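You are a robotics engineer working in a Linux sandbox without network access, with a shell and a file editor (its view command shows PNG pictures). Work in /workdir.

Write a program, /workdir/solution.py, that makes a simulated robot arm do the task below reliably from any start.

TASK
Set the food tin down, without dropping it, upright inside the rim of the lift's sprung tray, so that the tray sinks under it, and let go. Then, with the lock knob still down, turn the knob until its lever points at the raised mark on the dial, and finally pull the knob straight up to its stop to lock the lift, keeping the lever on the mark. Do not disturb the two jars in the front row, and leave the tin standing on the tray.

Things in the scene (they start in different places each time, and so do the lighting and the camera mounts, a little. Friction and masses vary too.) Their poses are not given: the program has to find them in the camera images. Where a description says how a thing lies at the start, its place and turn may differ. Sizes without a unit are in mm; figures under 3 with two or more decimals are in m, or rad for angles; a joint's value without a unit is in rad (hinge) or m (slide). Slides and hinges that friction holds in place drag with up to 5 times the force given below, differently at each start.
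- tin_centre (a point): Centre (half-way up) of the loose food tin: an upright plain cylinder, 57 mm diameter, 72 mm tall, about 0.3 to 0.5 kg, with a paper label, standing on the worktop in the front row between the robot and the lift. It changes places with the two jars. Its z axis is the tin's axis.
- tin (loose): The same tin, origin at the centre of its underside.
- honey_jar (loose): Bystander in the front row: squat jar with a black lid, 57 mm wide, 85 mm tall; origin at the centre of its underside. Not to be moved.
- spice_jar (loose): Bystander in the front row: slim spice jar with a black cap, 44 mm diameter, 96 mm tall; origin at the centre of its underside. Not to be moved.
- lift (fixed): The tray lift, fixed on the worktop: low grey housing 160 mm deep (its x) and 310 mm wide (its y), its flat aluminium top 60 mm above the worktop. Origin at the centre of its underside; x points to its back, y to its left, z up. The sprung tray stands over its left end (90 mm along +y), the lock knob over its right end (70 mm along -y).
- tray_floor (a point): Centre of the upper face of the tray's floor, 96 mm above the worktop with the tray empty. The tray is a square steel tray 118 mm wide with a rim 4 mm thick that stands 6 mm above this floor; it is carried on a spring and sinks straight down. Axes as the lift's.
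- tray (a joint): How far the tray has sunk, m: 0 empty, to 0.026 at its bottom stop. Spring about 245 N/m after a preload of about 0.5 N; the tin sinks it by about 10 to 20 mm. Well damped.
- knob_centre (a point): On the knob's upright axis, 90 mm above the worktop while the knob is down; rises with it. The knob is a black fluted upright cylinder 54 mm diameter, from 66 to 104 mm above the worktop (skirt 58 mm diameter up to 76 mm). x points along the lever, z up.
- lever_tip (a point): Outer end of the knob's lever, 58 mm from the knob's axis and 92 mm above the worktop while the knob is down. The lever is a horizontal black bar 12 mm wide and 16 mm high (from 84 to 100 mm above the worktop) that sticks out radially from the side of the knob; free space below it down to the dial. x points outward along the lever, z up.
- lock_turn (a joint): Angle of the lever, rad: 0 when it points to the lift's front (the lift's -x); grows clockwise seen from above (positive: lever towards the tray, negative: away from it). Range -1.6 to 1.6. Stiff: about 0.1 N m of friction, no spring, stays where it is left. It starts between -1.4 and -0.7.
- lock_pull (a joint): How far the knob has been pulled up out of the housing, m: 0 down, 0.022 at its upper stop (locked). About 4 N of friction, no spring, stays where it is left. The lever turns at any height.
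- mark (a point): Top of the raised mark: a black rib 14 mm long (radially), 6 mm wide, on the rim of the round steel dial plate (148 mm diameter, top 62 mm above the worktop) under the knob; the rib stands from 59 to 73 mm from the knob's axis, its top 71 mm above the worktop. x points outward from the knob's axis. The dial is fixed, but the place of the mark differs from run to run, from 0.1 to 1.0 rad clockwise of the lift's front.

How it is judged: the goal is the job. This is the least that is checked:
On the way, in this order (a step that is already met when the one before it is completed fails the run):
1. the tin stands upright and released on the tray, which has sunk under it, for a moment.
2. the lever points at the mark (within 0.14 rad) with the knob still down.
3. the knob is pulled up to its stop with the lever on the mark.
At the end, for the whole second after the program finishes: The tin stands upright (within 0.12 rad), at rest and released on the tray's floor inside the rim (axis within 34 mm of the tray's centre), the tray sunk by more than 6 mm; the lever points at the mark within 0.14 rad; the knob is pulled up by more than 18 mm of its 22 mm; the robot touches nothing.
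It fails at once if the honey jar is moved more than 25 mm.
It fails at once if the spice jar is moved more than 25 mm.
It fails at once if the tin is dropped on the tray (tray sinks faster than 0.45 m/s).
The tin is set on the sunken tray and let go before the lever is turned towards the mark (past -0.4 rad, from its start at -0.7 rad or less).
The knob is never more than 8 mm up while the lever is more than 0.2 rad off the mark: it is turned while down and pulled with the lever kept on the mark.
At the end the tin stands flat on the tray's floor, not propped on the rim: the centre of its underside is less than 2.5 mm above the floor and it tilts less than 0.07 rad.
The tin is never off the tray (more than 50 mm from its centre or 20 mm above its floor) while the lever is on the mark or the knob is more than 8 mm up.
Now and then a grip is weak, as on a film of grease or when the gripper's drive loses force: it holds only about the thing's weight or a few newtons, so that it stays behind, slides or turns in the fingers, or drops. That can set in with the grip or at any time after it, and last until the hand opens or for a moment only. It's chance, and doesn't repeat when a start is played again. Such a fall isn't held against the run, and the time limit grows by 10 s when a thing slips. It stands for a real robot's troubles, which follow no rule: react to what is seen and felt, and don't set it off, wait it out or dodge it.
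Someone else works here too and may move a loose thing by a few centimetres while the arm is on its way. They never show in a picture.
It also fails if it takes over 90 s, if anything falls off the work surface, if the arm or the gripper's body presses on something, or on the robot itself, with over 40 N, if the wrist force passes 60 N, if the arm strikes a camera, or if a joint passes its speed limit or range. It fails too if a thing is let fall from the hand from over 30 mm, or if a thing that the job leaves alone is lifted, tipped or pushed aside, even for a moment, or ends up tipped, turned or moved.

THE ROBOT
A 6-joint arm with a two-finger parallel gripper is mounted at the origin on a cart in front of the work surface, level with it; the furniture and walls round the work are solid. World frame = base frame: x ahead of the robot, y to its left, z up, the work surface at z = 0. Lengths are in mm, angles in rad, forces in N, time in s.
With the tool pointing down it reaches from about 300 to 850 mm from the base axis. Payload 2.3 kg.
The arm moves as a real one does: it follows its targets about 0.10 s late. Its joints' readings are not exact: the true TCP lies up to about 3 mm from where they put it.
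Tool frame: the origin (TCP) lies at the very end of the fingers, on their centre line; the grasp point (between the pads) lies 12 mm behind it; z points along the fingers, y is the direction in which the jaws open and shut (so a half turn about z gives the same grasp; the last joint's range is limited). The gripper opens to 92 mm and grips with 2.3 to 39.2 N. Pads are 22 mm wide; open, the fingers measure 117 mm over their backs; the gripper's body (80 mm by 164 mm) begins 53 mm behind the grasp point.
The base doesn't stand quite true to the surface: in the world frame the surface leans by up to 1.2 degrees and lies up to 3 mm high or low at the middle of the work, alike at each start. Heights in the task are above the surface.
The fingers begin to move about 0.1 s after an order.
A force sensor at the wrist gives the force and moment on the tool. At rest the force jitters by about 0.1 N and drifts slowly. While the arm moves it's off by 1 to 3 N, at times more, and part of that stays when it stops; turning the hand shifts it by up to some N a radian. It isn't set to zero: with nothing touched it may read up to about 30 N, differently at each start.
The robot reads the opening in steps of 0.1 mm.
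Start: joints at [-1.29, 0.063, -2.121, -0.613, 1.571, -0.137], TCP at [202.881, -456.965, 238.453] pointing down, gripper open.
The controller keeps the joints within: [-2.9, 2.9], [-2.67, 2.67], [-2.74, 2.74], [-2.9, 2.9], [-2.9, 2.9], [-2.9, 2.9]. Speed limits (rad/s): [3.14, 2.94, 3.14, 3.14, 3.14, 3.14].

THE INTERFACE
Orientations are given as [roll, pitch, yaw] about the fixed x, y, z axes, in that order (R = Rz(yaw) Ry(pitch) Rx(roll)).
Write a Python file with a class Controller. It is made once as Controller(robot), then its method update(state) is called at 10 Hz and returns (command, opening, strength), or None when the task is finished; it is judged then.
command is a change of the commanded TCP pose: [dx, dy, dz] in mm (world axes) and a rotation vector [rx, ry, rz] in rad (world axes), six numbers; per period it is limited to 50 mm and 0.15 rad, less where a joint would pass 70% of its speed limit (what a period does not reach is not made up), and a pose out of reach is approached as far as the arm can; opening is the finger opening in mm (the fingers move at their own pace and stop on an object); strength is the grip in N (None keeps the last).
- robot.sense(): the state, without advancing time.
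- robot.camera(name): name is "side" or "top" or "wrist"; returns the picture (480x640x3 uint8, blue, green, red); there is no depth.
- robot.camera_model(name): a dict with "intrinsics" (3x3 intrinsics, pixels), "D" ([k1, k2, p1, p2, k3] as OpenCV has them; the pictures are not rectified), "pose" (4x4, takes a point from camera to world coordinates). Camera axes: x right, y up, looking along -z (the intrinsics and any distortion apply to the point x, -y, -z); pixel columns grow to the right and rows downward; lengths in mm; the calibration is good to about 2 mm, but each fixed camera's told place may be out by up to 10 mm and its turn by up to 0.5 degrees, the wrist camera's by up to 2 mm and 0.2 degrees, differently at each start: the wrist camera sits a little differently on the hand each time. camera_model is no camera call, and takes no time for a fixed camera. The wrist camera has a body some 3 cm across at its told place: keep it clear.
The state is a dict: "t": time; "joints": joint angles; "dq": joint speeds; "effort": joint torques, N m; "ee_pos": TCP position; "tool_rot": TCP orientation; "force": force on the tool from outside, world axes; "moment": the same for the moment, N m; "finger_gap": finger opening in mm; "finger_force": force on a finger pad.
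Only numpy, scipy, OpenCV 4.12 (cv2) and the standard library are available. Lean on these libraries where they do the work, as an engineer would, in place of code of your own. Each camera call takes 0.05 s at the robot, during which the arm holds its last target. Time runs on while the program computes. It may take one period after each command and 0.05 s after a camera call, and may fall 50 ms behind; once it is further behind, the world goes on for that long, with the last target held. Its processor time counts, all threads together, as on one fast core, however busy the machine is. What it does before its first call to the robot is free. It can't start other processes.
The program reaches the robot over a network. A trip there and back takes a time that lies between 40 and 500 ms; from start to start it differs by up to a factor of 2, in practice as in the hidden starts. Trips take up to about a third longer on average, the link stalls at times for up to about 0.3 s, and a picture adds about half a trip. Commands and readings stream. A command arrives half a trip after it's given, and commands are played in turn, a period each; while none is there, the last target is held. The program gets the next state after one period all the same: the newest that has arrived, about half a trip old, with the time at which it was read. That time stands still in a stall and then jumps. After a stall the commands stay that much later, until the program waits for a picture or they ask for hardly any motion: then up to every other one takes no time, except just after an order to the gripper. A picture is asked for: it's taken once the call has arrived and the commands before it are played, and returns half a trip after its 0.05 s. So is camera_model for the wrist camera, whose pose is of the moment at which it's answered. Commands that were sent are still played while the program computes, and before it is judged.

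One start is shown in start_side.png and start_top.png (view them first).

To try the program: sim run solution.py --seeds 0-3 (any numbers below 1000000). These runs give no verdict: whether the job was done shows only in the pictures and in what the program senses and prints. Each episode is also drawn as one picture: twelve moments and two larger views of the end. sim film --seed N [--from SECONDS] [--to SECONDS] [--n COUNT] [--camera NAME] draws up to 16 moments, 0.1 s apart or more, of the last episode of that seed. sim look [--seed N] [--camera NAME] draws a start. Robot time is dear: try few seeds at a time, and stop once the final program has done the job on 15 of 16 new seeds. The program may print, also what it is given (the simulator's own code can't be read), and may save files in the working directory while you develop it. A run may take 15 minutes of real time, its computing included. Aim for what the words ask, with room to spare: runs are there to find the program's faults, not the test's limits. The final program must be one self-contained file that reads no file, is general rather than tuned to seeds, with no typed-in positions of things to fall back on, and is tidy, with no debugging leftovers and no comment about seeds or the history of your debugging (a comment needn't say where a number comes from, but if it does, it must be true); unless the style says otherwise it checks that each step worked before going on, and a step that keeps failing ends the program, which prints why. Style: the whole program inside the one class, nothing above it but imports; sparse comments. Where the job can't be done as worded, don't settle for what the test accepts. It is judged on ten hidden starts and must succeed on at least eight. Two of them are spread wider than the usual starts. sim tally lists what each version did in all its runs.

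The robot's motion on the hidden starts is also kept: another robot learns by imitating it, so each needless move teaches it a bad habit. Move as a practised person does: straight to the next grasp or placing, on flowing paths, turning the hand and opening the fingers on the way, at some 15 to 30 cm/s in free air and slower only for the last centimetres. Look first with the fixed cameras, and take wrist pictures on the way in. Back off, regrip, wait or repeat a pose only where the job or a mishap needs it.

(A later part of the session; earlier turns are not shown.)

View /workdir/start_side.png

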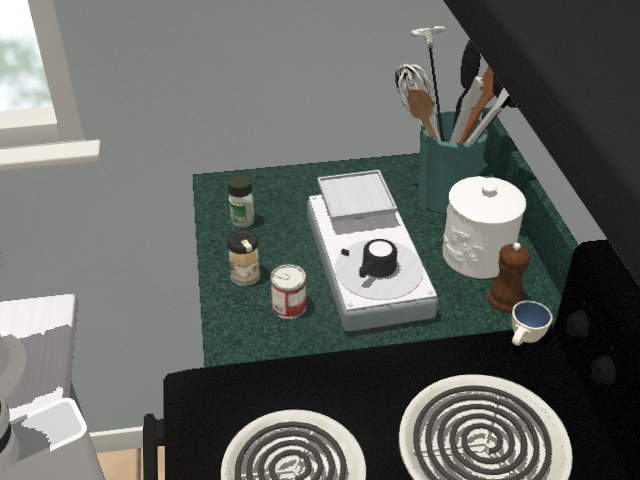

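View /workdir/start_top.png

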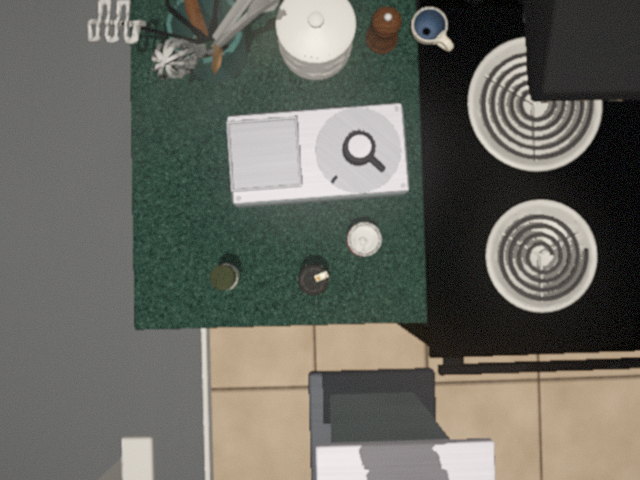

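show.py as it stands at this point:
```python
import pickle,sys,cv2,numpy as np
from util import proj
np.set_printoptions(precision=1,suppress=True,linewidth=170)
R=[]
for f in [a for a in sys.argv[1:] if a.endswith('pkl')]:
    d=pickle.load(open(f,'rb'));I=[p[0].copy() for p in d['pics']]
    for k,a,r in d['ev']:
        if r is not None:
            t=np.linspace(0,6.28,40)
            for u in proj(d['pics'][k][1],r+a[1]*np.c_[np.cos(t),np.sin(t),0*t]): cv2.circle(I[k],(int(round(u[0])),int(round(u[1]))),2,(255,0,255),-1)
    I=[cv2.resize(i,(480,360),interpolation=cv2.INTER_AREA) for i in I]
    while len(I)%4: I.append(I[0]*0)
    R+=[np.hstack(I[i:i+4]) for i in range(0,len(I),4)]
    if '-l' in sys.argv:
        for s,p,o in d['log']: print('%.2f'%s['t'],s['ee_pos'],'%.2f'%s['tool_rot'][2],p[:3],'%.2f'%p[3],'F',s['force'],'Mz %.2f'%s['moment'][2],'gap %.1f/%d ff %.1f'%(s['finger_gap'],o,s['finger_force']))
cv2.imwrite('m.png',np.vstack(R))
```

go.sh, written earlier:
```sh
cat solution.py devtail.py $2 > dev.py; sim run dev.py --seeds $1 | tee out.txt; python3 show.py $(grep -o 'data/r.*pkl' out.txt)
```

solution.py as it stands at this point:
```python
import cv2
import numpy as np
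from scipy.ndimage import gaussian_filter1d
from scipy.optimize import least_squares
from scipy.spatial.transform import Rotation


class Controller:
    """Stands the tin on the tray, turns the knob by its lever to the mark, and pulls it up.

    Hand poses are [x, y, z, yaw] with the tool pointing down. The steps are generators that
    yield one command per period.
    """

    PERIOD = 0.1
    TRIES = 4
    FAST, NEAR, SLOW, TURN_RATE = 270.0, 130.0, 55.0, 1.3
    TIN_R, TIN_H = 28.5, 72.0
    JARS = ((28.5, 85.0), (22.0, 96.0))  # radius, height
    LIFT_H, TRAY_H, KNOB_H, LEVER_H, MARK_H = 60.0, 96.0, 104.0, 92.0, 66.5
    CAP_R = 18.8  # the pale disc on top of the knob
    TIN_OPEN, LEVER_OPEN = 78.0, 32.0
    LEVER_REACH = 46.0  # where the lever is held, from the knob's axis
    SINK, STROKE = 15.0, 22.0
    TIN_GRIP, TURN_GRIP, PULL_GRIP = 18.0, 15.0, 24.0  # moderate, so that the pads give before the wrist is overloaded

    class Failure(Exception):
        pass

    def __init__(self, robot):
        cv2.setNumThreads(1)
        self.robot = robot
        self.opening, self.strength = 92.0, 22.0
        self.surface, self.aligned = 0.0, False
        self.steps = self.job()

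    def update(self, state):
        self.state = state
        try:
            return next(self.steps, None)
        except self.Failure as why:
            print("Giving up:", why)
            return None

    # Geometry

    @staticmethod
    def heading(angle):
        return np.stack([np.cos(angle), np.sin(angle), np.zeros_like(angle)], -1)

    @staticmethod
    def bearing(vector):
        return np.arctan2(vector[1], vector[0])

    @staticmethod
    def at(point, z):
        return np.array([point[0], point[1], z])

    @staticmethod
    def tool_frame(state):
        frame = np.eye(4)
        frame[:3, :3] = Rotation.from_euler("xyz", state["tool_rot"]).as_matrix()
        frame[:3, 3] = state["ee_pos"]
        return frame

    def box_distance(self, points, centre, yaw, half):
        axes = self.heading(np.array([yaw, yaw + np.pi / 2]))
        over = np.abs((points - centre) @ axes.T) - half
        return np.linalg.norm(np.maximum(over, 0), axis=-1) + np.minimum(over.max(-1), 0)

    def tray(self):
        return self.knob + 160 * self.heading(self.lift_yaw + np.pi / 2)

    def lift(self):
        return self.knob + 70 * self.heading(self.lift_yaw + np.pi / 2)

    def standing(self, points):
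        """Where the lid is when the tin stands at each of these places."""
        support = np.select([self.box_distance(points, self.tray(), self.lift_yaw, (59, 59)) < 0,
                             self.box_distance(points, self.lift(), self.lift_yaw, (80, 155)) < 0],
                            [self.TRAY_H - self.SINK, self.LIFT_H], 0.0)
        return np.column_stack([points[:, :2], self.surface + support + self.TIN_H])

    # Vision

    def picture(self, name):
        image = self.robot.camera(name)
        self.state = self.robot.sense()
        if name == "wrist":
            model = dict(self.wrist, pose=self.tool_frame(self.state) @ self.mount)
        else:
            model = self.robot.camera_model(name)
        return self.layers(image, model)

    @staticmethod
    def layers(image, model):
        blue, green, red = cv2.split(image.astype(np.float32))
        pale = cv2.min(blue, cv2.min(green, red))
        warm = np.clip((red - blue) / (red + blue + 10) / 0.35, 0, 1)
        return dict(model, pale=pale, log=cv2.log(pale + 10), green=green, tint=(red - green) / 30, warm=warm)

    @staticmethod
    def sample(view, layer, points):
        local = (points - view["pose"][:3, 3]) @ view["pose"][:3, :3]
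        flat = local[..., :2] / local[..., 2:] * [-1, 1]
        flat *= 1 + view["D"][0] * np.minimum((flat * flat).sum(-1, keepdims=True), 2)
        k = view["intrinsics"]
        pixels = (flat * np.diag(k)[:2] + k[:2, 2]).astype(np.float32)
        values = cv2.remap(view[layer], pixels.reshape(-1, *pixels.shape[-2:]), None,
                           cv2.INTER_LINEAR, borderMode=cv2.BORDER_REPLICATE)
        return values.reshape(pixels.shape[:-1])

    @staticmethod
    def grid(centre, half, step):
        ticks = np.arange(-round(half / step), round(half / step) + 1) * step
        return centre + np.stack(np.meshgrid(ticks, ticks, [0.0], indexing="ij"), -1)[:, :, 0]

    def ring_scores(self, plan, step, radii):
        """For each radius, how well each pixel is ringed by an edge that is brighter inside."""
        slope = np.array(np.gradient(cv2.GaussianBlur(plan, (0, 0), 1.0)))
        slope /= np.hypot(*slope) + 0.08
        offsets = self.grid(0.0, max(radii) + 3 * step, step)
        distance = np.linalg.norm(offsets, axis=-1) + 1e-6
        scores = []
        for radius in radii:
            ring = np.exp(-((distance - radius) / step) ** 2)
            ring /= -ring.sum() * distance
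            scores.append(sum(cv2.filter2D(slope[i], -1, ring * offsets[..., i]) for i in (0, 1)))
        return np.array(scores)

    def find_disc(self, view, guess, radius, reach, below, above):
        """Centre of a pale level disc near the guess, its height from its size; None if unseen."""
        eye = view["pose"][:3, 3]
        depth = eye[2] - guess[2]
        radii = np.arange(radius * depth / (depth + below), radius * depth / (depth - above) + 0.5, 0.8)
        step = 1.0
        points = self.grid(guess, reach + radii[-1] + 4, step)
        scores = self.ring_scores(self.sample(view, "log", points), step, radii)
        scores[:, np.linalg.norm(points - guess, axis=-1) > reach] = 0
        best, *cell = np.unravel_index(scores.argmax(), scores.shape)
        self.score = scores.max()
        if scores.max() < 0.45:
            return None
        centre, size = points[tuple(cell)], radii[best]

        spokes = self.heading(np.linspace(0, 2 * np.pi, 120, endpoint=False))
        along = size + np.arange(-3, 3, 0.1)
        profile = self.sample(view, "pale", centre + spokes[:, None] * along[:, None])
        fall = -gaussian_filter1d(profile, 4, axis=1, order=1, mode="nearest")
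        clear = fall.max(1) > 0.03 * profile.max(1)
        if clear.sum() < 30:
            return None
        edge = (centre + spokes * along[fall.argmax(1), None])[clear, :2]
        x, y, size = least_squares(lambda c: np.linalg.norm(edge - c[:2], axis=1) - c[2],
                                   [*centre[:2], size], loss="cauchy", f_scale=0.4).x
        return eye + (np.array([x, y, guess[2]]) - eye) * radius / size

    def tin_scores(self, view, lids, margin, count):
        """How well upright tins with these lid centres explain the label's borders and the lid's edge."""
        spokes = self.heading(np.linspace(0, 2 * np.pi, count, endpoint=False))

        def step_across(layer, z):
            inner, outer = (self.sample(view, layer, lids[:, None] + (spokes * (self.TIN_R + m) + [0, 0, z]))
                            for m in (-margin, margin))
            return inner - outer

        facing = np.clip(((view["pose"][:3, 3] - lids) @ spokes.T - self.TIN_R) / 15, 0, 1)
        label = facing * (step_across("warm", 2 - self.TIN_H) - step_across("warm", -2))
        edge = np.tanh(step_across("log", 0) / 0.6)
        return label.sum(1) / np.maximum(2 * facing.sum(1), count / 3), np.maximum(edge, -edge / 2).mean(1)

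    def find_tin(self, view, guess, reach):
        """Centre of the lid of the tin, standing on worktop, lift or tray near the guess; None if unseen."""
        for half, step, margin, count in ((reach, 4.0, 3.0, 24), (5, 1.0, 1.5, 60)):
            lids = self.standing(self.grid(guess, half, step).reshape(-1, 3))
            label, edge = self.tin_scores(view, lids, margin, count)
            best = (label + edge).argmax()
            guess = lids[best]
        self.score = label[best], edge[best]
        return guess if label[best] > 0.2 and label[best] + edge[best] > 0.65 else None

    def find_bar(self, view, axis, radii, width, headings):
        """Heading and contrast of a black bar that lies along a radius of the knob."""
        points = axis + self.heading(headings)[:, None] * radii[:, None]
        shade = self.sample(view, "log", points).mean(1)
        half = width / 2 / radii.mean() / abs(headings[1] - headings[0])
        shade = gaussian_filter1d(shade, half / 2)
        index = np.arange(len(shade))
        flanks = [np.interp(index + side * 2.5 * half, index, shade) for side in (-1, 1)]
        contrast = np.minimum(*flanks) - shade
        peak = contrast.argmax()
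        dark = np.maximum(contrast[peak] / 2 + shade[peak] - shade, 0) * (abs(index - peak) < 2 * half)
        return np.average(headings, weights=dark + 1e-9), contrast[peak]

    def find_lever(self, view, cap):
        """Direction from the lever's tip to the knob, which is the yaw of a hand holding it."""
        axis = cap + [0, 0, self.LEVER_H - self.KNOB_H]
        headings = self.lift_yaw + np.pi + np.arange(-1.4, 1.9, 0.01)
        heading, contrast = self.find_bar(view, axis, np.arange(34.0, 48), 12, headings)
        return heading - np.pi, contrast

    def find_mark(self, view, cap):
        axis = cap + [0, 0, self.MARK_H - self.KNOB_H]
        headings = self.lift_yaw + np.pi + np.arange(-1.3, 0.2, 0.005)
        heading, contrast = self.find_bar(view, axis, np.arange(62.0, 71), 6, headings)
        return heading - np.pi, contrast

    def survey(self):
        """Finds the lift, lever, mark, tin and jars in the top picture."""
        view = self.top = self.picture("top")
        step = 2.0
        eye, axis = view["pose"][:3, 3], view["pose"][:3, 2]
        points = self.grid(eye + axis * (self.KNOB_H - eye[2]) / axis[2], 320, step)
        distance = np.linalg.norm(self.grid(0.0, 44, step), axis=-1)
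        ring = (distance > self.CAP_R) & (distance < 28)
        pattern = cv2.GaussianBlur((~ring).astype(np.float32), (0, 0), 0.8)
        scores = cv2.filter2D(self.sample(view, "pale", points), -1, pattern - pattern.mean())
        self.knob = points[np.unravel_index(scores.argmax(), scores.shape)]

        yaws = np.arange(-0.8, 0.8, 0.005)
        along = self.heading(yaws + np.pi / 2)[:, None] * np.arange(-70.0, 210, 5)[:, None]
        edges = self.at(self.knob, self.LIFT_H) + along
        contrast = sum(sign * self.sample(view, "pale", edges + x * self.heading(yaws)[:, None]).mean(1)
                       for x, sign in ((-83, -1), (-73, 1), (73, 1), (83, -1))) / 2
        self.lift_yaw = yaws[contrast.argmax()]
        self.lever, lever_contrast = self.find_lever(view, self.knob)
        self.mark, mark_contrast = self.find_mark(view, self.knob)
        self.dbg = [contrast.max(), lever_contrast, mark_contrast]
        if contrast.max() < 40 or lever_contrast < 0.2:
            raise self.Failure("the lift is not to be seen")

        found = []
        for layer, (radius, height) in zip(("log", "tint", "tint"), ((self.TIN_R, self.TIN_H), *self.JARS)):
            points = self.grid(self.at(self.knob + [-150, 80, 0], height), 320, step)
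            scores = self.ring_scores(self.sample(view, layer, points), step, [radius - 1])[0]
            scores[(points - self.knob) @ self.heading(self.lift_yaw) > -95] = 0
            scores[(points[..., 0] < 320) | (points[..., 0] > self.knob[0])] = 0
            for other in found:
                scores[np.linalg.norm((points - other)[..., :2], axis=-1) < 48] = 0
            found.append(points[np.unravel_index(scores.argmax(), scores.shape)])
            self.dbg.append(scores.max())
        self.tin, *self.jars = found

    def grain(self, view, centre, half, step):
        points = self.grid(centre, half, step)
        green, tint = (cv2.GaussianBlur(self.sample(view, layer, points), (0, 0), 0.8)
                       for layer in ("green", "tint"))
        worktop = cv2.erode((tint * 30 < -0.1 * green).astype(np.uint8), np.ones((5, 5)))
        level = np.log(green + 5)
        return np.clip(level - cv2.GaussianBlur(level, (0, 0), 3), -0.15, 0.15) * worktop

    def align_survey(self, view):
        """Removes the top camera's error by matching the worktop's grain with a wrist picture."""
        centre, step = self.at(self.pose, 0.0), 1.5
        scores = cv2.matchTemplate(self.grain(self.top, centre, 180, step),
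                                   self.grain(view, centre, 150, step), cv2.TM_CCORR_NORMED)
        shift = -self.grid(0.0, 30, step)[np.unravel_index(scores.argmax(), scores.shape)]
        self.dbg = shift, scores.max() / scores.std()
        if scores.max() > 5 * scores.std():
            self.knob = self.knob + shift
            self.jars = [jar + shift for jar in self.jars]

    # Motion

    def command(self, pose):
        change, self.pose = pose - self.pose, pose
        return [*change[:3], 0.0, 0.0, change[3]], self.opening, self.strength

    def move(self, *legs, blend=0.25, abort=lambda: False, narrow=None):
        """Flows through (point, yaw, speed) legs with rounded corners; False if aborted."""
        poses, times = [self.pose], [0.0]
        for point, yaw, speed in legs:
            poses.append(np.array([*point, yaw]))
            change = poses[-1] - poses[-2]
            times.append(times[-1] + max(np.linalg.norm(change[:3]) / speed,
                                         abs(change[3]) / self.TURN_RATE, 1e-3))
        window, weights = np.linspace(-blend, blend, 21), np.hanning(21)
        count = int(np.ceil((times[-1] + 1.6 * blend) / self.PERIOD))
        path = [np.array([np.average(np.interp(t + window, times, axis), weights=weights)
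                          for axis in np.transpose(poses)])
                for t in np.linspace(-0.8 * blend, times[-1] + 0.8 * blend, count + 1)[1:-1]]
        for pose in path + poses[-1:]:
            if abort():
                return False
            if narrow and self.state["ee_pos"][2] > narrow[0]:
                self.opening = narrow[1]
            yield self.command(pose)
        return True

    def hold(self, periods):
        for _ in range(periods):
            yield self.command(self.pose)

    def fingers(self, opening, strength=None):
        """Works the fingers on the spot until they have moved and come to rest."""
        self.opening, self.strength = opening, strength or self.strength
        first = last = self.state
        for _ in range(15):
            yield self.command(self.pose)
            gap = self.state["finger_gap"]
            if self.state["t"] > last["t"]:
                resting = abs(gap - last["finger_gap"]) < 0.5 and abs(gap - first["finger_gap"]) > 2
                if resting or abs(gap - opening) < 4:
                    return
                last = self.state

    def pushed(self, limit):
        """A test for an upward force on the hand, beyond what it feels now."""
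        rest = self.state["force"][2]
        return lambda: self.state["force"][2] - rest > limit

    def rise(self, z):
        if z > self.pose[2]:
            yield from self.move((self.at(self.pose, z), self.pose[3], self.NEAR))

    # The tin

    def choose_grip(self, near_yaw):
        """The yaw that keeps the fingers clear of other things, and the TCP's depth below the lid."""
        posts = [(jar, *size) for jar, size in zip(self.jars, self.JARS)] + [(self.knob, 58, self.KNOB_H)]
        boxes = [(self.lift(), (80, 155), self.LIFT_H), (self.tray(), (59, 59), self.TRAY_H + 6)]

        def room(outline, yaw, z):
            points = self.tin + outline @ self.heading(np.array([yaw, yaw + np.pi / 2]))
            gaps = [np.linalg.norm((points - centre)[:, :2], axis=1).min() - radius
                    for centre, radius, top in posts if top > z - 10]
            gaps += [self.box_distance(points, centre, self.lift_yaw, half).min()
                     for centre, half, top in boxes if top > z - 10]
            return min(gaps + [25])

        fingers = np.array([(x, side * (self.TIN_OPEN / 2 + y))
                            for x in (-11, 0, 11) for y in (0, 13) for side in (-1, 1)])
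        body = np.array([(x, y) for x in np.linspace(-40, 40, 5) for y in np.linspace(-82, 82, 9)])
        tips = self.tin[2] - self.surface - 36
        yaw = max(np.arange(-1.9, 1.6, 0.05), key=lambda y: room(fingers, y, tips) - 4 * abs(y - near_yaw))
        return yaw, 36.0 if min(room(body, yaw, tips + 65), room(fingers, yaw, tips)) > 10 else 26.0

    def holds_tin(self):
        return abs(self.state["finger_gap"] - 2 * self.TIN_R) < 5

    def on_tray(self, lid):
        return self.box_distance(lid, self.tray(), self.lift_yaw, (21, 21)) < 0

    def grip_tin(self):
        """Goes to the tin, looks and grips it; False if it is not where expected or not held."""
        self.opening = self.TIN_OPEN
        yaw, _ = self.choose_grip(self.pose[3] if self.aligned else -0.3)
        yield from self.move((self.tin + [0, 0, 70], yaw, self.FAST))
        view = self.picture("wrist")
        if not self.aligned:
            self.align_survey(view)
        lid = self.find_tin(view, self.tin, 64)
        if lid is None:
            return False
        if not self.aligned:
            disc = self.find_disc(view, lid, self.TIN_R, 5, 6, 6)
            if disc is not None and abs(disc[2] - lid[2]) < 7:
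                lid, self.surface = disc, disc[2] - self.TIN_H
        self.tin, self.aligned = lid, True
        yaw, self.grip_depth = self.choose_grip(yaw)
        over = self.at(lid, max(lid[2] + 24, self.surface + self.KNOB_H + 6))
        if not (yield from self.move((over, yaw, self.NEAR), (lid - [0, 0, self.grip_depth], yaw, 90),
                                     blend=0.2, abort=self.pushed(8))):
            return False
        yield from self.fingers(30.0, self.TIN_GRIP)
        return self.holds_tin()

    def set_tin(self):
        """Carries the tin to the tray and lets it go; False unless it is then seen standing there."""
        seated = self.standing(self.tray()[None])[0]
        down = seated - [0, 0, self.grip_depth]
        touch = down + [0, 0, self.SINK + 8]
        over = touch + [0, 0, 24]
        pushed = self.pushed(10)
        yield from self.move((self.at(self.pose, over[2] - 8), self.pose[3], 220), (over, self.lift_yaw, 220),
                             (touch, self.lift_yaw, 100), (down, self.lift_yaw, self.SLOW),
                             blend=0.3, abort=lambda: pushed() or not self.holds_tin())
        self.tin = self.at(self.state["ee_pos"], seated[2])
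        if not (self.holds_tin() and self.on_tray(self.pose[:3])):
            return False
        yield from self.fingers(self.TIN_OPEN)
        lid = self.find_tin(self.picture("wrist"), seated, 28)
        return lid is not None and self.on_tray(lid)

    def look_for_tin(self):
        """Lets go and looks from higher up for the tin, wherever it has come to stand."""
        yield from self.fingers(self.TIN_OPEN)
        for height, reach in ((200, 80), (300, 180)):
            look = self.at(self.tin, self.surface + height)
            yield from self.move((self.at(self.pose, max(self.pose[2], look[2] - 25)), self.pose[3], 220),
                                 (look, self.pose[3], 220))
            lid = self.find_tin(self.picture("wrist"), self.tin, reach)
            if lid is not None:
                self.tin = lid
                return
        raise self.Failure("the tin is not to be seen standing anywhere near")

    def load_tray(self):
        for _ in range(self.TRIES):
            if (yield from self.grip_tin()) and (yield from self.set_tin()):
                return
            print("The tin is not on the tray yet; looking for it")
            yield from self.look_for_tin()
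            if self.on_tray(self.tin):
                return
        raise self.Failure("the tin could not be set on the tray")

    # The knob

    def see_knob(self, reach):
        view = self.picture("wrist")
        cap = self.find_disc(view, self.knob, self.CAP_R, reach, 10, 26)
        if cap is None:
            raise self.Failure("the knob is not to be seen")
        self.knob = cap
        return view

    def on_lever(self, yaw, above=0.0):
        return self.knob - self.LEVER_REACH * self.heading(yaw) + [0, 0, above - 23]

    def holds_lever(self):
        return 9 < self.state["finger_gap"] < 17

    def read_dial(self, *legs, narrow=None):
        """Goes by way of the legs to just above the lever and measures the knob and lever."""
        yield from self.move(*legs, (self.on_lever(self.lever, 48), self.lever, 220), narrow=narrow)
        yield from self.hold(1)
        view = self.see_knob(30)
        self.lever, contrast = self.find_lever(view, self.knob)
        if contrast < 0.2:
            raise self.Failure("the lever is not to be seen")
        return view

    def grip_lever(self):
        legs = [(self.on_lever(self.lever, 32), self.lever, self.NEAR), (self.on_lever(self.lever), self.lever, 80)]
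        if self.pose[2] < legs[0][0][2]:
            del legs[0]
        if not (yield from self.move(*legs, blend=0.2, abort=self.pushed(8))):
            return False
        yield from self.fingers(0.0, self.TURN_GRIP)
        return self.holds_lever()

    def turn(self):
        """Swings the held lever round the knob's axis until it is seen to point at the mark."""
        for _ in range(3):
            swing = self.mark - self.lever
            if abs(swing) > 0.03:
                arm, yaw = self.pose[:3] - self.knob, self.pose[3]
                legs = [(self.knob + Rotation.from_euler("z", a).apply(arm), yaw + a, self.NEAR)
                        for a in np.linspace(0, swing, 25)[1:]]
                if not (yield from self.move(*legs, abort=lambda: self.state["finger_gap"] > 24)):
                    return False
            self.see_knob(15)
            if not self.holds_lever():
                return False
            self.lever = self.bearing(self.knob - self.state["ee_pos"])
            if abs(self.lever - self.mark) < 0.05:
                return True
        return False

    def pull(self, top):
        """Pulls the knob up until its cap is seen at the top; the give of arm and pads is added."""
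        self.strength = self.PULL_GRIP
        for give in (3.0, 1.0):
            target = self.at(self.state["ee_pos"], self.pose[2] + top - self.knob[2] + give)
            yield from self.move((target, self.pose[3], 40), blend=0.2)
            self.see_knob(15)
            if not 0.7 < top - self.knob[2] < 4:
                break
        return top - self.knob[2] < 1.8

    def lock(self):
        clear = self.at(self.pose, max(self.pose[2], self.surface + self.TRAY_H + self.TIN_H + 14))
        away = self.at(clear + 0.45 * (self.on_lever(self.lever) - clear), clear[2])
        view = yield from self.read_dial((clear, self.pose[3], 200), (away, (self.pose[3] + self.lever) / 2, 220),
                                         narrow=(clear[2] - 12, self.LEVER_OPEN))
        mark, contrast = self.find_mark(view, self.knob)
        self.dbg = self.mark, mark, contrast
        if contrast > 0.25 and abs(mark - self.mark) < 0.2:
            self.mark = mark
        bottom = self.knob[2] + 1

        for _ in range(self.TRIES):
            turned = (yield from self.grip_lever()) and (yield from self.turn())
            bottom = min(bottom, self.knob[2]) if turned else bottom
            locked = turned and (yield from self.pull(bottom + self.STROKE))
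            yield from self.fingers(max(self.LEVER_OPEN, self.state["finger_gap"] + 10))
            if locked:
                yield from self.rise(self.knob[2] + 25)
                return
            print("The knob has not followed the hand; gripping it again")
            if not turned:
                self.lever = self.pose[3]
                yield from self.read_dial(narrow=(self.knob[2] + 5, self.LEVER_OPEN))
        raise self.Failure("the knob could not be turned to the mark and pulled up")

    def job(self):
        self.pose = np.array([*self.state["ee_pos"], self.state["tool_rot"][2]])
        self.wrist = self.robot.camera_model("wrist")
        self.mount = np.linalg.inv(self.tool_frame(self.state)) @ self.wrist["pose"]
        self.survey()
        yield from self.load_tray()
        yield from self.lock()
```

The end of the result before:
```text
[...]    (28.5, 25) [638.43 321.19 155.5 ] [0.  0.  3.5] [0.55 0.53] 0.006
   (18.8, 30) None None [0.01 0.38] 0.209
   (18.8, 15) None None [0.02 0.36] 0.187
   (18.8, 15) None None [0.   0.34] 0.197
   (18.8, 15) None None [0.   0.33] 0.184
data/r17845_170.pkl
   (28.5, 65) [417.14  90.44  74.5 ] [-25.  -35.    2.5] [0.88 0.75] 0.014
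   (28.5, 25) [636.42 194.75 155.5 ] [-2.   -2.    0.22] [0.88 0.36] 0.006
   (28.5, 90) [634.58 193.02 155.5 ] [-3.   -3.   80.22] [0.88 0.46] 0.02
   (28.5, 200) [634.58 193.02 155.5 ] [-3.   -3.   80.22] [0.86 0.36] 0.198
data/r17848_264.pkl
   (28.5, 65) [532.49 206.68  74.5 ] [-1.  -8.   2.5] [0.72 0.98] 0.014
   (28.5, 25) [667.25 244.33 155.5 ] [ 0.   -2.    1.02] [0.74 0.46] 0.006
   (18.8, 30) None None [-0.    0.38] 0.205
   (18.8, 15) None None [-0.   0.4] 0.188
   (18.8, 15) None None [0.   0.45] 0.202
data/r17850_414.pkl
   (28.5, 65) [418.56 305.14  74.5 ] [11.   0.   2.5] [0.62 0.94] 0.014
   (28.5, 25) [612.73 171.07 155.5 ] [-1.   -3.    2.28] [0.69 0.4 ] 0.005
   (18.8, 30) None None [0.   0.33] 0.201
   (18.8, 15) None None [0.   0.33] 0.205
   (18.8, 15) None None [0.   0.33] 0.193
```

```bash
cd /workdir; bash go.sh 10,13,14,15,16,17 2>&1 | grep -v drawn
```

```text
seed 10: ran (17.98 s, 0.14 s of it while the program computed)
  peaks (forces smoothed over 0.04 s; joint_speed as a share of its limit): {'wrist_N': 39.19, 'joint_speed': 0.44}
  printed:
    mark [-0.39  0.62]
    survey [634.36  18.67 104.  ] -0.15 [ 0.68 -0.39] [516.36 218.67  72.  ] [array([452.36, 282.67,  85.  ]), array([476.36,  18.67,  96.  ])] [148.16   1.04   0.62   0.71   0.65   0.47]
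    align [ 0.  -4.5  0. ] 12.008015
    t=3.8 TIN 64 [515.36 215.67  72.  ] [-1. -3.  0.] [0.63 0.91] tcp [516.03 217.68 142.06] [ 3.66 14.49 10.12]
    t=3.8 disc 28.5 [515.92 214.5   73.99] [ 0.56 -1.16  1.99] 0.75 tcp [516.03 217.68 142.06] gap 78.0 [ 3.66 14.49 10.12]
    t=9.1 TIN 28 [658.06 173.25 154.99] [-1.  1.  0.] [0.66 0.38] tcp [659.29 171.75 119.81] [ 3.77 13.92 10.03]
    t=11.1 disc 18.8 [636.39  12.9  107.59] [ 2.03 -1.26  3.59] 0.85 tcp [599.52 -15.46 131.17] gap 31.9 [ 5.43 13.51  9.64]
    mark [-0.38  1.49]
    t=14.2 disc 18.8 [636.3   13.81 107.68] [-0.1   0.91  0.09] 0.86 tcp [593.22  29.3   85.26] gap 12.1 [ 4.77 18.47  5.87]
    turn True mark -0.376 geom -0.345 direct [-0.36  1.38]
    t=15.4 disc 18.8 [636.08  13.87 129.75] [-0.22  0.06 22.07] 0.85 tcp [592.87  29.23 108.07] gap 12.1 [ 29.96  15.85 -19.54]
    data/r18033_271.pkl
seed 13: ran (19.65 s, 0.14 s of it while the program computed)
  peaks (forces smoothed over 0.04 s; joint_speed as a share of its limit): {'wrist_N': 27.27, 'joint_speed': 0.44}; upsets: ['tin was moved 32 mm at 2.4 s']
  printed:
    mark [-1.14  0.53]
    survey [614.14  47.44 104.  ] -0.2 [ 0.75 -1.14] [442.14 125.44  72.  ] [array([434.14, 309.44,  85.  ]), array([456.14, -10.56,  96.  ])] [140.76   0.75   0.53   0.72   0.62   0.32]
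    align [-7.5 -7.5  0. ] 12.906751
    t=3.4 TIN 64 [417.14  90.44  72.  ] [-25. -35.   0.] [0.88 0.73] tcp [441.23 124.6  142.32] [-1.26 19.15  6.24]
    t=3.4 disc 28.5 [418.22  90.65  75.17] [1.08 0.22 3.17] 0.55 tcp [441.23 124.6  142.32] gap 78.0 [-1.26 19.15  6.24]
    t=9.2 TIN 28 [636.42 193.75 156.17] [-2. -3.  0.] [0.87 0.36] tcp [638.61 196.36 130.82] [-1.17 19.21  6.23]
    t=11.2 disc 18.8 [609.24  40.2  108.7 ] [2.6  0.26 4.7 ] 0.79 tcp [574.     8.91 131.15] gap 31.9 [ 1.78 18.21  6.3 ]
    mark [-1.12  1.24]
    t=15.0 disc 18.8 [605.55  40.59 109.25] [-3.68  0.39  0.56] 0.81 tcp [587.65  82.5   86.08] gap 12.0 [-11.43  25.78  10.6 ]
    t=15.7 disc 18.8 [605.9   40.55 109.26] [ 0.34 -0.04  0.  ] 0.81 tcp [586.76  82.11  86.12] gap 12.2 [-5.37 26.89  7.29]
    turn True mark -1.116 geom -1.139 direct [-1.11  1.04]
    t=16.9 disc 18.8 [605.41  40.58 131.22] [-0.48  0.03 21.97] 0.81 tcp [585.35  81.12 109.13] gap 12.0 [ 10.17  22.83 -13.64]
    data/r18035_170.pkl
seed 14: ran (18.45 s, 0.12 s of it while the program computed)
  peaks (forces smoothed over 0.04 s; joint_speed as a share of its limit): {'wrist_N': 41.63, 'joint_speed': 0.44}
  printed:
    mark [-0.21  0.74]
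    survey [647.48  41.21 104.  ] 0.14 [ 0.99 -0.21] [471.48 179.21  72.  ] [array([467.48, 313.21,  85.  ]), array([461.48,  21.21,  96.  ])] [151.89   1.01   0.74   0.74   0.69   0.54]
    align [ 1.5 -9.   0. ] 12.785311
    t=3.8 TIN 64 [472.48 169.21  72.  ] [  1. -10.   0.] [0.75 0.85] tcp [470.71 178.34 142.5 ] [ 6.79  4.64 -3.01]
    t=3.8 disc 28.5 [473.24 168.14  74.57] [ 0.76 -1.07  2.57] 0.71 tcp [470.71 178.34 142.5 ] gap 78.0 [ 6.79  4.64 -3.01]
    t=9.0 TIN 28 [626.66 189.65 155.57] [ 0. -1.  0.] [0.82 0.42] tcp [626.87 190.22 120.23] [ 6.78  5.18 -2.55]
    t=11.1 disc 18.8 [651.75  28.85 108.89] [ 2.76 -3.36  4.89] 0.78 tcp [624.17  -6.84 130.71] gap 31.9 [ 7.25  5.64 -2.74]
    mark [-0.2   1.15]
    t=14.2 disc 18.8 [649.72  28.92 108.85] [-2.03  0.07 -0.04] 0.8 tcp [605.    37.59  85.98] gap 12.5 [-8.72  8.1   4.46]
    turn True mark -0.205 geom -0.191 direct [-0.18  1.09]
    t=15.5 disc 18.8 [649.47  28.87 131.05] [-0.25 -0.05 22.2 ] 0.79 tcp [604.76  37.53 109.64] gap 12.3 [ 30.38   7.89 -36.8 ]
    data/r18035_999.pkl
seed 15: ran (19.27 s, 0.11 s of it while the program computed)
  peaks (forces smoothed over 0.04 s; joint_speed as a share of its limit): {'wrist_N': 27.7, 'joint_speed': 0.42}
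  printed:
    mark [-0.89  0.52]
    survey [588.22 127.5  104.  ] -0.19 [ 0.58 -0.89] [442.22 149.5   72.  ] [array([470.22, 265.5 ,  85.  ]), array([434.22,  31.5 ,  96.  ])] [128.58   0.64   0.52   0.71   0.63   0.48]
    align [ 1.5 -4.5  0. ] 12.831134
    t=3.7 TIN 64 [443.22 144.5   72.  ] [ 1. -5.  0.] [0.88 0.89] tcp [441.39 148.61 142.51] [-4.83 -1.67  4.68]
    t=3.7 disc 28.5 [443.52 143.71  74.1 ] [ 0.3  -0.79  2.1 ] 0.76 tcp [441.39 148.61 142.51] gap 78.0 [-4.83 -1.67  4.68]
    t=9.6 TIN 28 [620.72 280.97 155.1 ] [0. 1. 0.] [0.72 0.42] tcp [620.81 279.65 119.66] [-4.77 -2.18  4.9 ]
    t=11.8 disc 18.8 [590.01 123.06 108.24] [0.29 0.06 4.24] 0.78 tcp [552.07  97.85 130.75] gap 31.9 [-5.62 -3.64  4.72]
    mark [-0.87  1.02]
    t=15.2 disc 18.8 [590.79 122.39 109.1 ] [ 0.78 -0.66  0.86] 0.8 tcp [560.27 156.94  86.08] gap 12.0 [-0.2  -2.91  1.25]
    turn True mark -0.867 geom -0.847 direct [-0.88  0.87]
    t=16.5 disc 18.8 [590.55 122.31 131.18] [-0.24 -0.08 22.08] 0.79 tcp [559.64 156.45 108.78] gap 12.0 [ 15.28  -4.12 -16.09]
    data/r18038_430.pkl
seed 16: ran (17.73 s, 0.15 s of it while the program computed)
  peaks (forces smoothed over 0.04 s; joint_speed as a share of its limit): {'wrist_N': 41.99, 'joint_speed': 0.49}; upsets: ['tin was moved 20 mm at 2.5 s']
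  printed:
    mark [-0.29  0.76]
    survey [616.07  30.49 104.  ] -0.07 [ 1.15 -0.29] [462.07 150.49  72.  ] [array([450.07, 254.49,  85.  ]), array([424.07, -11.51,  96.  ])] [159.15   1.11   0.76   0.76   0.53   0.39]
    align [4.5 7.5 0. ] 11.179188
    t=3.4 TIN 64 [487.07 154.49  72.  ] [25.  4.  0.] [0.71 0.89] tcp [461.29 149.5  142.27] [8.53 0.22 6.14]
    t=3.4 disc 28.5 [487.54 154.19  74.12] [ 0.47 -0.3   2.12] 0.78 tcp [461.29 149.5  142.27] gap 78.0 [8.53 0.22 6.14]
    t=8.6 TIN 28 [631.76 196.59 155.12] [ 0. -1.  0.] [0.63 0.44] tcp [631.92 197.25 119.75] [9.04 1.03 5.96]
    t=10.8 disc 18.8 [623.65  36.11 108.97] [ 3.08 -1.88  4.97] 0.81 tcp [602.63  -3.61 131.07] gap 31.9 [8.4  5.75 6.32]
    mark [-0.29  1.43]
    t=13.9 disc 18.8 [622.13  36.85 109.2 ] [-1.52  0.75  0.23] 0.82 tcp [577.69  48.05  86.04] gap 12.6 [-7.02  1.21 14.29]
    turn True mark -0.287 geom -0.247 direct [-0.24  0.89]
    t=15.1 disc 18.8 [621.89  36.91 131.3 ] [-0.24  0.06 22.1 ] 0.81 tcp [577.5   47.78 109.87] gap 12.5 [ 31.72   1.65 -28.85]
    data/r18045_251.pkl
seed 17: ran (18.37 s, 0.15 s of it while the program computed)
  peaks (forces smoothed over 0.04 s; joint_speed as a share of its limit): {'wrist_N': 38.1, 'joint_speed': 0.46}
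  printed:
    mark [-0.51  0.61]
    survey [625.09  14.74 104.  ] -0.07 [ 0.98 -0.51] [405.09 210.74  72.  ] [array([443.09,  96.74,  85.  ]), array([431.09,  12.74,  96.  ])] [126.97   0.78   0.61   0.71   0.65   0.45]
    align [12. -6.  0.] 12.567479
    t=3.6 TIN 64 [417.09 205.74  72.  ] [12. -5.  0.] [0.53 0.82] tcp [404.24 209.64 142.31] [10.96  0.77 -4.  ]
    t=3.6 disc 28.5 [416.78 204.77  74.59] [-0.32 -0.97  2.59] 0.59 tcp [404.24 209.64 142.31] gap 78.0 [10.96  0.77 -4.  ]
    t=9.2 TIN 28 [648.08 168.29 155.59] [-1.  0.  0.] [0.55 0.45] tcp [649.25 167.89 120.21] [10.52  0.07 -4.16]
    t=11.3 disc 18.8 [639.24   8.23 109.62] [ 2.15 -0.51  5.62] 0.85 tcp [612.49 -30.14 131.27] gap 31.9 [10.99 -2.56 -3.99]
    mark [-0.5   1.68]
    t=14.5 disc 18.8 [638.48   6.22 109.82] [-0.76 -2.01  0.2 ] 0.85 tcp [598.28  29.    87.03] gap 12.0 [10.3  -2.32 -6.92]
    turn True mark -0.501 geom -0.516 direct [-0.52  1.24]
    t=15.8 disc 18.8 [638.24   6.27 131.9 ] [-0.24  0.05 22.07] 0.83 tcp [597.94  28.75 109.87] gap 12.0 [ 35.17  -5.29 -32.83]
    data/r18046_344.pkl
6 run
```

```bash
cd /workdir; for f in r18035_999 r18046_344 r18038_430; do python3 show.py -l data/$f.pkl | tail -n 32 | head -n 20; echo; done
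```

```text
13.13 [622.7  -7.6  86.1] 0.87 [610.4   9.5  85.9] 0.44 F [ 1.4  6.9 -0.9] Mz 0.27 gap 12.6/0 ff 15.4
13.22 [620.   -5.4  86.1] 0.79 [608.2  14.9  85.9] 0.31 F [0.1 6.4 0.3] Mz 0.27 gap 12.7/0 ff 15.5
13.32 [615.8  -1.2  86.1] 0.67 [606.8  20.7  85.9] 0.18 F [-2.3  4.5  0.8] Mz 0.27 gap 12.7/0 ff 15.6
13.42 [612.5   3.1  86.1] 0.55 [606.1  26.5  85.9] 0.05 F [-4.7  4.2  2.3] Mz 0.28 gap 12.7/0 ff 15.6
13.53 [609.1   9.1  86.1] 0.40 [606.1  32.   85.9] -0.07 F [-6.8  3.9  4.5] Mz 0.24 gap 12.7/0 ff 15.6
13.63 [606.9  14.5  86. ] 0.27 [606.4  36.1  85.9] -0.16 F [-10.5   3.7   7.6] Mz 0.20 gap 12.8/0 ff 15.6
13.73 [605.4  20.2  85.9] 0.14 [606.7  37.9  85.9] -0.20 F [-15.2   2.9   9.8] Mz 0.14 gap 12.9/0 ff 15.6
13.79 [604.8  23.6  85.8] 0.07 [606.7  38.2  85.9] -0.21 F [-17.7   4.4  12.3] Mz 0.12 gap 12.9/0 ff 15.6
13.93 [604.4  31.4  85.8] -0.08 [606.7  38.2  86.2] -0.21 F [-15.2   6.8  11.3] Mz 0.04 gap 12.7/0 ff 15.2
14.32 [605.   37.6  86. ] -0.21 [606.6  38.2  87.7] -0.21 F [-8.3  8.3  4. ] Mz 0.01 gap 12.5/0 ff 15.0
14.44 [605.   37.9  86. ] -0.21 [606.4  38.1  90.9] -0.21 F [-7.9  9.   4.1] Mz 0.05 gap 12.3/0 ff 23.9
14.54 [605.   37.9  86. ] -0.21 [606.1  38.   94.6] -0.21 F [-7.8  8.7  3.9] Mz 0.03 gap 12.3/0 ff 23.9
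14.64 [605.   37.9  86.2] -0.21 [605.9  37.9  98.4] -0.21 F [-0.4  7.7 -2.3] Mz 0.03 gap 12.3/0 ff 23.8
14.73 [604.9  37.8  87.3] -0.21 [605.6  37.8 102.2] -0.21 F [  7.8   6.8 -10.8] Mz 0.04 gap 12.3/0 ff 23.7
14.84 [605.   37.8  91. ] -0.21 [605.3  37.7 105.9] -0.21 F [  6.3   8.  -10.8] Mz 0.05 gap 12.3/0 ff 23.7
14.94 [605.   37.7  95.7] -0.21 [605.1  37.6 109. ] -0.21 F [  4.2   8.2 -10.3] Mz 0.05 gap 12.3/0 ff 23.8
15.05 [605.   37.7 100.4] -0.21 [605.   37.6 110.6] -0.21 F [  3.2   8.1 -10.1] Mz 0.04 gap 12.3/0 ff 23.8
15.15 [604.9  37.7 104. ] -0.21 [605.   37.6 110.9] -0.21 F [  4.7   8.7 -10.7] Mz 0.05 gap 12.3/0 ff 23.8
15.22 [604.9  37.7 106.4] -0.21 [605.   37.6 110.9] -0.21 F [  3.6   9.2 -10.1] Mz 0.04 gap 12.3/32 ff 23.8
15.62 [604.8  37.5 109.6] -0.20 [605.   37.6 110.9] -0.21 F [ 30.4   7.8 -36.8] Mz 0.18 gap 12.3/32 ff 23.7

13.43 [601.2 -18.5  86.9] 0.60 [594.8  -2.1  86.6] 0.23 F [ 4.  -3.9 -1.5] Mz 0.73 gap 12.2/0 ff 15.2
13.52 [598.4 -14.1  86.9] 0.48 [593.8   3.4  86.6] 0.11 F [ 4.5 -2.7 -0.2] Mz 0.74 gap 12.2/0 ff 15.1
13.62 [595.9  -8.5  86.9] 0.35 [593.6   9.1  86.6] -0.02 F [ 2.3 -3.8  0.8] Mz 0.71 gap 12.1/0 ff 15.1
13.73 [594.1  -2.6  86.9] 0.21 [594.   14.7  86.6] -0.14 F [ 1.5 -2.1  2. ] Mz 0.68 gap 12.1/0 ff 15.1
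13.82 [593.3   2.   86.9] 0.11 [595.2  20.2  86.6] -0.27 F [ 0.5 -1.7  1.8] Mz 0.66 gap 12.1/0 ff 15.1
13.92 [592.9   7.7  86.9] -0.01 [596.7  25.2  86.6] -0.38 F [ 0.3 -1.2  1.9] Mz 0.59 gap 12.1/0 ff 15.0
14.01 [593.1  12.9  87. ] -0.13 [598.1  28.6  86.6] -0.46 F [14.  -2.1 -9.1] Mz 0.58 gap 12.1/0 ff 15.0
14.12 [594.4  19.2  87. ] -0.27 [598.8  30.   86.6] -0.49 F [11.3 -2.1 -7.7] Mz 0.53 gap 12.0/0 ff 15.0
14.23 [596.   24.2  87. ] -0.38 [598.9  30.3  86.6] -0.50 F [ 9.9 -2.2 -7.3] Mz 0.43 gap 12.0/0 ff 15.0
14.32 [597.3  27.1  87. ] -0.45 [598.9  30.3  86.9] -0.50 F [ 9.8 -2.6 -7.3] Mz 0.38 gap 12.0/0 ff 15.0
14.61 [598.4  29.2  87. ] -0.50 [598.9  30.2  88.5] -0.50 F [ 8.5 -2.6 -5.8] Mz 0.33 gap 12.0/0 ff 15.0
14.70 [598.5  29.3  87. ] -0.50 [598.8  30.1  91.6] -0.50 F [ 7.2 -2.9 -5.1] Mz 0.30 gap 11.9/0 ff 24.0
14.79 [598.4  29.3  87. ] -0.50 [598.7  29.9  95.3] -0.50 F [ 7.4 -2.6 -4.1] Mz 0.30 gap 11.9/0 ff 24.0
14.79 [598.4  29.3  87. ] -0.50 [598.6  29.7  99.1] -0.50 F [ 7.4 -2.6 -4.1] Mz 0.30 gap 11.9/0 ff 24.0
15.02 [598.4  29.3  90.5] -0.50 [598.5  29.5 102.9] -0.50 F [ 12.5  -4.5 -11. ] Mz 0.33 gap 12.0/0 ff 23.9
15.11 [598.3  29.3  92.3] -0.50 [598.4  29.3 106.6] -0.50 F [ 16.1  -4.7 -11.2] Mz 0.35 gap 12.0/0 ff 23.9
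15.22 [598.3  29.3  96.1] -0.50 [598.3  29.1 109.8] -0.50 F [ 15.   -4.4 -12. ] Mz 0.35 gap 12.0/0 ff 23.9
15.32 [598.2  29.3 100.1] -0.50 [598.3  29.  111.3] -0.50 F [ 14.4  -4.8 -11.8] Mz 0.34 gap 11.9/0 ff 23.9
15.42 [598.2  29.3 104. ] -0.50 [598.3  29.  111.6] -0.50 F [ 15.1  -4.8 -11.5] Mz 0.32 gap 11.9/0 ff 23.9
15.53 [598.1  29.2 107.9] -0.50 [598.3  29.  111.6] -0.50 F [ 14.5  -4.  -11.7] Mz 0.30 gap 11.9/32 ff 23.9

14.09 [545.2 113.4  85.8] 0.19 [546.  135.1  85.2] -0.27 F [-8.5 -2.9  5.9] Mz 0.32 gap 12.0/0 ff 15.0
14.17 [544.5 117.6  85.9] 0.10 [547.8 140.4  85.2] -0.39 F [ 2.8 -1.3 -1.6] Mz 0.31 gap 12.0/0 ff 15.0
14.28 [544.4 123.9  86. ] -0.05 [550.2 145.5  85.2] -0.51 F [ 3.8 -1.9 -4.4] Mz 0.30 gap 12.1/0 ff 15.0
14.39 [545.  129.9  86. ] -0.18 [553.2 150.1  85.2] -0.63 F [ 2.3 -1.4 -2.3] Mz 0.31 gap 12.1/0 ff 15.0
14.47 [546.  134.5  86. ] -0.28 [556.4 154.1  85.2] -0.75 F [ 0.8 -2.2 -1.8] Mz 0.31 gap 12.1/0 ff 15.0
14.57 [547.9 139.7  86. ] -0.41 [558.9 156.8  85.2] -0.83 F [-0.7 -2.6 -0.8] Mz 0.30 gap 12.1/0 ff 15.1
14.68 [550.4 144.8  86.1] -0.53 [560.  157.9  85.2] -0.86 F [-0.4 -1.6  0.5] Mz 0.29 gap 12.1/0 ff 15.1
14.78 [553.6 149.8  86.1] -0.66 [560.2 158.1  85.2] -0.87 F [-0.9 -2.4  0.4] Mz 0.27 gap 12.1/0 ff 15.1
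14.89 [556.9 153.7  86.1] -0.77 [560.2 158.1  85.5] -0.87 F [-1.7 -2.4  2. ] Mz 0.21 gap 12.0/0 ff 15.0
15.29 [560.3 157.   86.1] -0.87 [560.2 158.   87.1] -0.87 F [-0.3 -3.8  1.4] Mz 0.18 gap 12.0/0 ff 15.0
15.36 [560.4 157.1  86. ] -0.87 [560.2 157.9  90.2] -0.87 F [ 1.  -3.4  1.1] Mz 0.22 gap 12.0/0 ff 24.0
15.49 [560.5 157.2  86. ] -0.87 [560.2 157.7  94. ] -0.87 F [ 0.2 -4.6  1.8] Mz 0.17 gap 12.0/0 ff 24.0
15.60 [560.4 157.1  86.1] -0.87 [560.3 157.5  97.7] -0.87 F [ 4.3 -5.3 -1.4] Mz 0.22 gap 12.0/0 ff 24.0
15.70 [560.1 156.8  87.3] -0.87 [560.3 157.3 101.5] -0.87 F [11.5 -5.9 -9.4] Mz 0.27 gap 12.0/0 ff 24.0
15.78 [560.1 156.8  89.6] -0.87 [560.3 157.2 105.3] -0.87 F [10.6 -5.4 -9. ] Mz 0.26 gap 12.0/0 ff 24.0
15.89 [560.1 156.8  93.5] -0.87 [560.3 157.  108.4] -0.87 F [10.8 -5.1 -8.8] Mz 0.25 gap 12.0/0 ff 24.0
16.00 [560.  156.8  97.8] -0.87 [560.3 156.9 110. ] -0.87 F [ 9.8 -6.4 -8.3] Mz 0.26 gap 12.0/0 ff 24.0
16.08 [560.  156.8 101. ] -0.87 [560.3 156.9 110.2] -0.87 F [10.1 -4.8 -8.9] Mz 0.25 gap 12.0/0 ff 24.0
16.19 [559.9 156.8 104.9] -0.87 [560.3 156.9 110.2] -0.87 F [10.2 -5.1 -9.2] Mz 0.24 gap 12.0/32 ff 24.0
16.61 [559.6 156.5 108.8] -0.87 [560.3 156.9 110.2] -0.87 F [ 15.2  -4.  -15.9] Mz 0.27 gap 12.0/32 ff 24.0
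```

```bash
cd /workdir; python3 - <<'E'
s=open('solution.py').read()
s=s.replace("for give in (3.0, 1.0):","for give in (1.7, 1.0):")
s=s.replace("""            self.see_knob(15)
            if not self.holds_lever():
                return False
            self.lever = self.bearing(self.knob - self.state["ee_pos"])
            if abs(self.lever - self.mark) < 0.05:
""","""            seen, _ = self.find_lever(self.see_knob(15), self.knob)
            if not self.holds_lever():
                return False
            felt = self.bearing(self.knob - self.state["ee_pos"])
            self.lever = seen if abs(seen - felt) < 0.08 else felt
            if abs(self.lever - self.mark) < 0.06:
""")
open('solution.py','w').write(s)
E
cat > fault.py <<'E'

_C=Controller
class Controller(_C):
    phase=None;n=0
    def wrap(s,name,g):
        s.count=getattr(s,'count',{});s.count[name]=s.count.get(name,0)+1
        s.phase=name if s.count[name]==1 else None;s.n=0
        r=yield from g
        s.phase=None;return r
    def set_tin(s): return (yield from s.wrap('carry',super().set_tin()))
    def turn(s): return (yield from s.wrap('turn',super().turn()))
    def pull(s,t): return (yield from s.wrap('pull',super().pull(t)))
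    def update(s,st):
        out=super().update(st);s.n+=1
        if out is None: return out
        c,o,f=out
        for ph,n0,kind in FAULTS:
            if s.phase==ph and s.n>=n0:
                if s.n==n0: print('FAULT',ph,kind,s.pose)
                if kind=='weak': f=2.3
                if kind=='drop' and s.n<n0+3: o=62
        return c,o,f
E
t(){ (cat fault.py; echo "FAULTS=$2") > f2.py; bash go.sh $1 f2.py | grep -v -e drawn -e survey -e align -e '^    mark' ; cp m.png m_$1.png; }
t 18 "[('carry',1,'weak'),('turn',4,'weak')]"; t 19 "[('carry',9,'drop'),('pull',1,'weak')]"; t 20 "[('carry',13,'drop')]"
```

```text
seed 18: ran (26.82 s, 0.09 s of it while the program computed)
  peaks (forces smoothed over 0.04 s; joint_speed as a share of its limit): {'wrist_N': 18.58, 'joint_speed': 0.45}; upsets: ['tin was moved 35 mm at 2.7 s']
  printed:
    t=3.5 TIN 64 [436.53 127.4   72.  ] [26.  9.  0.] [0.86 0.91] tcp [410.29 116.97 142.84] [ -5.42 -11.45   0.91]
    t=3.5 disc 28.5 [436.46 126.22  75.12] [-0.07 -1.19  3.12] 0.76 tcp [410.29 116.97 142.84] gap 78.0 [ -5.42 -11.45   0.91]
    FAULT carry weak [436.46 126.22  50.09  -0.3 ]
    The tin is not on the tray yet; looking for it
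    t=7.4 TIN 80 [429.89 122.43  75.12] [ -4.  -3. -81.] [0.76 0.91] tcp [433.4  125.43 202.85] [ -5.36 -11.66   0.47]
    t=8.3 TIN 64 [433.89 123.43  75.12] [4. 1. 0.] [0.77 0.91] tcp [429.44 121.85 144.21] [ -5.47 -11.78   0.53]
    t=13.9 TIN 28 [605.89 314.46 156.12] [-2. -2.  0.] [0.73 0.41] tcp [608.09 315.96 130.73] [ -5.57 -12.03   0.76]
    t=15.9 disc 18.8 [583.27 157.62 108.44] [ 3.24 -1.28  4.44] 0.83 tcp [550.08 125.13 131.05] gap 31.9 [ -2.52 -13.24   0.67]
    FAULT turn weak [544.8  133.    85.44   0.57]
    turn False mark -0.649 geom 0.802 direct [0.8  1.45]
    The knob has not followed the hand; gripping it again
    t=20.4 disc 18.8 [580.84 157.8  107.8 ] [-2.42  0.18 -0.64] 0.83 tcp [539.3  170.46 133.48] gap 34.1 [ -4.99 -11.7    0.35]
    t=22.9 disc 18.8 [581.   158.48 109.56] [0.16 0.68 1.76] 0.84 tcp [543.4  185.84  85.73] gap 12.5 [-11.6   -4.52   3.08]
    turn True mark -0.649 geom -0.607 direct [-0.61  1.35]
    t=24.2 disc 18.8 [580.84 158.6  131.33] [-0.16  0.12 21.77] 0.84 tcp [542.98 185.47 108.07] gap 12.5 [  5.25  -4.16 -12.29]
    data/r18110_948.pkl
1 run
seed 19: ran (30.07 s, 0.2 s of it while the program computed)
  peaks (forces smoothed over 0.04 s; joint_speed as a share of its limit): {'wrist_N': 24.79, 'joint_speed': 0.47}
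  printed:
    t=4.0 TIN 64 [489.11 202.04  72.  ] [-6. -9.  0.] [0.45 0.9 ] tcp [494.71 209.69 142.75] [-5.43 -9.63 10.26]
    t=4.0 disc 28.5 [489.86 200.88  74.26] [ 0.74 -1.16  2.26] 0.74 tcp [494.71 209.69 142.75] gap 78.0 [-5.43 -9.63 10.26]
    FAULT carry drop [515.48 204.76 157.64  -0.28]
    The tin is not on the tray yet; looking for it
    t=9.1 TIN 80 None None [0.   0.37] tcp [598.32 216.27 204.57] [ -5.44 -10.39  10.21]
    t=10.2 TIN 180 [489.47 204.89  74.26] [-108.  -12.  -81.] [0.67 0.92] tcp [597.68 216.48 303.25] [ -5.63 -10.41  10.35]
    t=11.7 TIN 64 [492.47 207.89  74.26] [3. 3. 0.] [0.42 0.9 ] tcp [489.33 204.32 144.62] [ -5.21 -10.11  10.54]
    t=17.0 TIN 28 [641.26 223.96 155.26] [-1.  0.  0.] [0.6  0.43] tcp [642.55 223.49 120.19] [ -5.39 -10.03  10.36]
    t=19.2 disc 18.8 [614.97  64.78 107.96] [ 1.35 -1.76  3.96] 0.8 tcp [596.99  23.5  131.25] gap 31.9 [ -5.69 -11.71  10.06]
    t=22.8 disc 18.8 [614.39  64.92 108.45] [-0.58  0.14  0.49] 0.82 tcp [578.75  94.27  85.41] gap 12.1 [-12.48  -5.55  12.59]
    turn True mark -0.697 geom -0.684 direct [-0.68  0.66]
    FAULT pull weak [579.69  94.31  85.23  -0.7 ]
    t=24.1 disc 18.8 [614.1   64.92 108.11] [-0.28 -0.01 -0.35] 0.81 tcp [579.51  93.52 109.97] gap 0.5 [-4.28 -9.88 10.01]
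    The knob has not followed the hand; gripping it again
    t=26.1 disc 18.8 [614.43  65.   108.4 ] [0.33 0.08 0.29] 0.83 tcp [578.55  93.94  85.65] gap 12.0 [ 0.31 -9.59  6.29]
    turn True mark -0.697 geom -0.682 direct [-0.68  0.65]
    t=27.4 disc 18.8 [614.2   65.01 130.41] [-0.23  0.02 22.02] 0.82 tcp [578.16  93.52 108.18] gap 12.0 [12.04 -9.21 -7.82]
    data/r18131_734.pkl
1 run
seed 20: ran (23.22 s, 0.07 s of it while the program computed)
  peaks (forces smoothed over 0.04 s; joint_speed as a share of its limit): {'wrist_N': 24.46, 'joint_speed': 0.48}; upsets: ['tin was moved 26 mm at 1.8 s']
  printed:
    t=2.8 TIN 64 [420.38  -8.93  72.  ] [-19.  25.   0.] [0.73 0.77] tcp [438.32 -34.15 141.94] [ 6.5  -4.86  2.56]
    t=2.8 disc 28.5 [422.05 -10.23  76.83] [ 1.67 -1.3   4.83] 0.65 tcp [438.32 -34.15 141.94] gap 78.0 [ 6.5  -4.86  2.56]
    FAULT carry drop [497.31  63.92 163.71  -0.21]
    The tin is not on the tray yet; looking for it
    t=8.1 TIN 80 [514.95  70.25  76.83] [-31. -41. -81.] [0.32 0.84] tcp [546.84 110.93 207.09] [ 5.92 -6.32  2.33]
    t=9.0 TIN 64 [515.95  70.25  76.83] [1. 0. 0.] [0.44 0.94] tcp [513.9   69.69 145.7 ] [ 5.98 -6.88  2.12]
    t=13.9 TIN 28 [632.18 193.83 157.83] [ 1. -2.  0.] [0.61 0.46] tcp [631.38 195.62 132.69] [ 5.86 -6.56  2.  ]
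    t=16.0 disc 18.8 [623.34  32.64 108.94] [ 0.96 -3.44  4.94] 0.8 tcp [605.49  -5.92 131.32] gap 31.9 [  8.62 -13.69   2.34]
    t=19.5 disc 18.8 [621.5   31.8  109.44] [-1.84 -0.84  0.5 ] 0.83 tcp [587.27  62.78  86.24] gap 12.1 [-1.84  1.19  6.57]
    turn True mark -0.716 geom -0.724 direct [-0.72  1.01]
    t=20.6 disc 18.8 [621.28  31.88 131.42] [-0.21  0.09 21.98] 0.82 tcp [586.68  62.31 108.96] gap 12.1 [ 23.42  -3.94 -17.31]
    data/r18148_651.pkl
1 run
```

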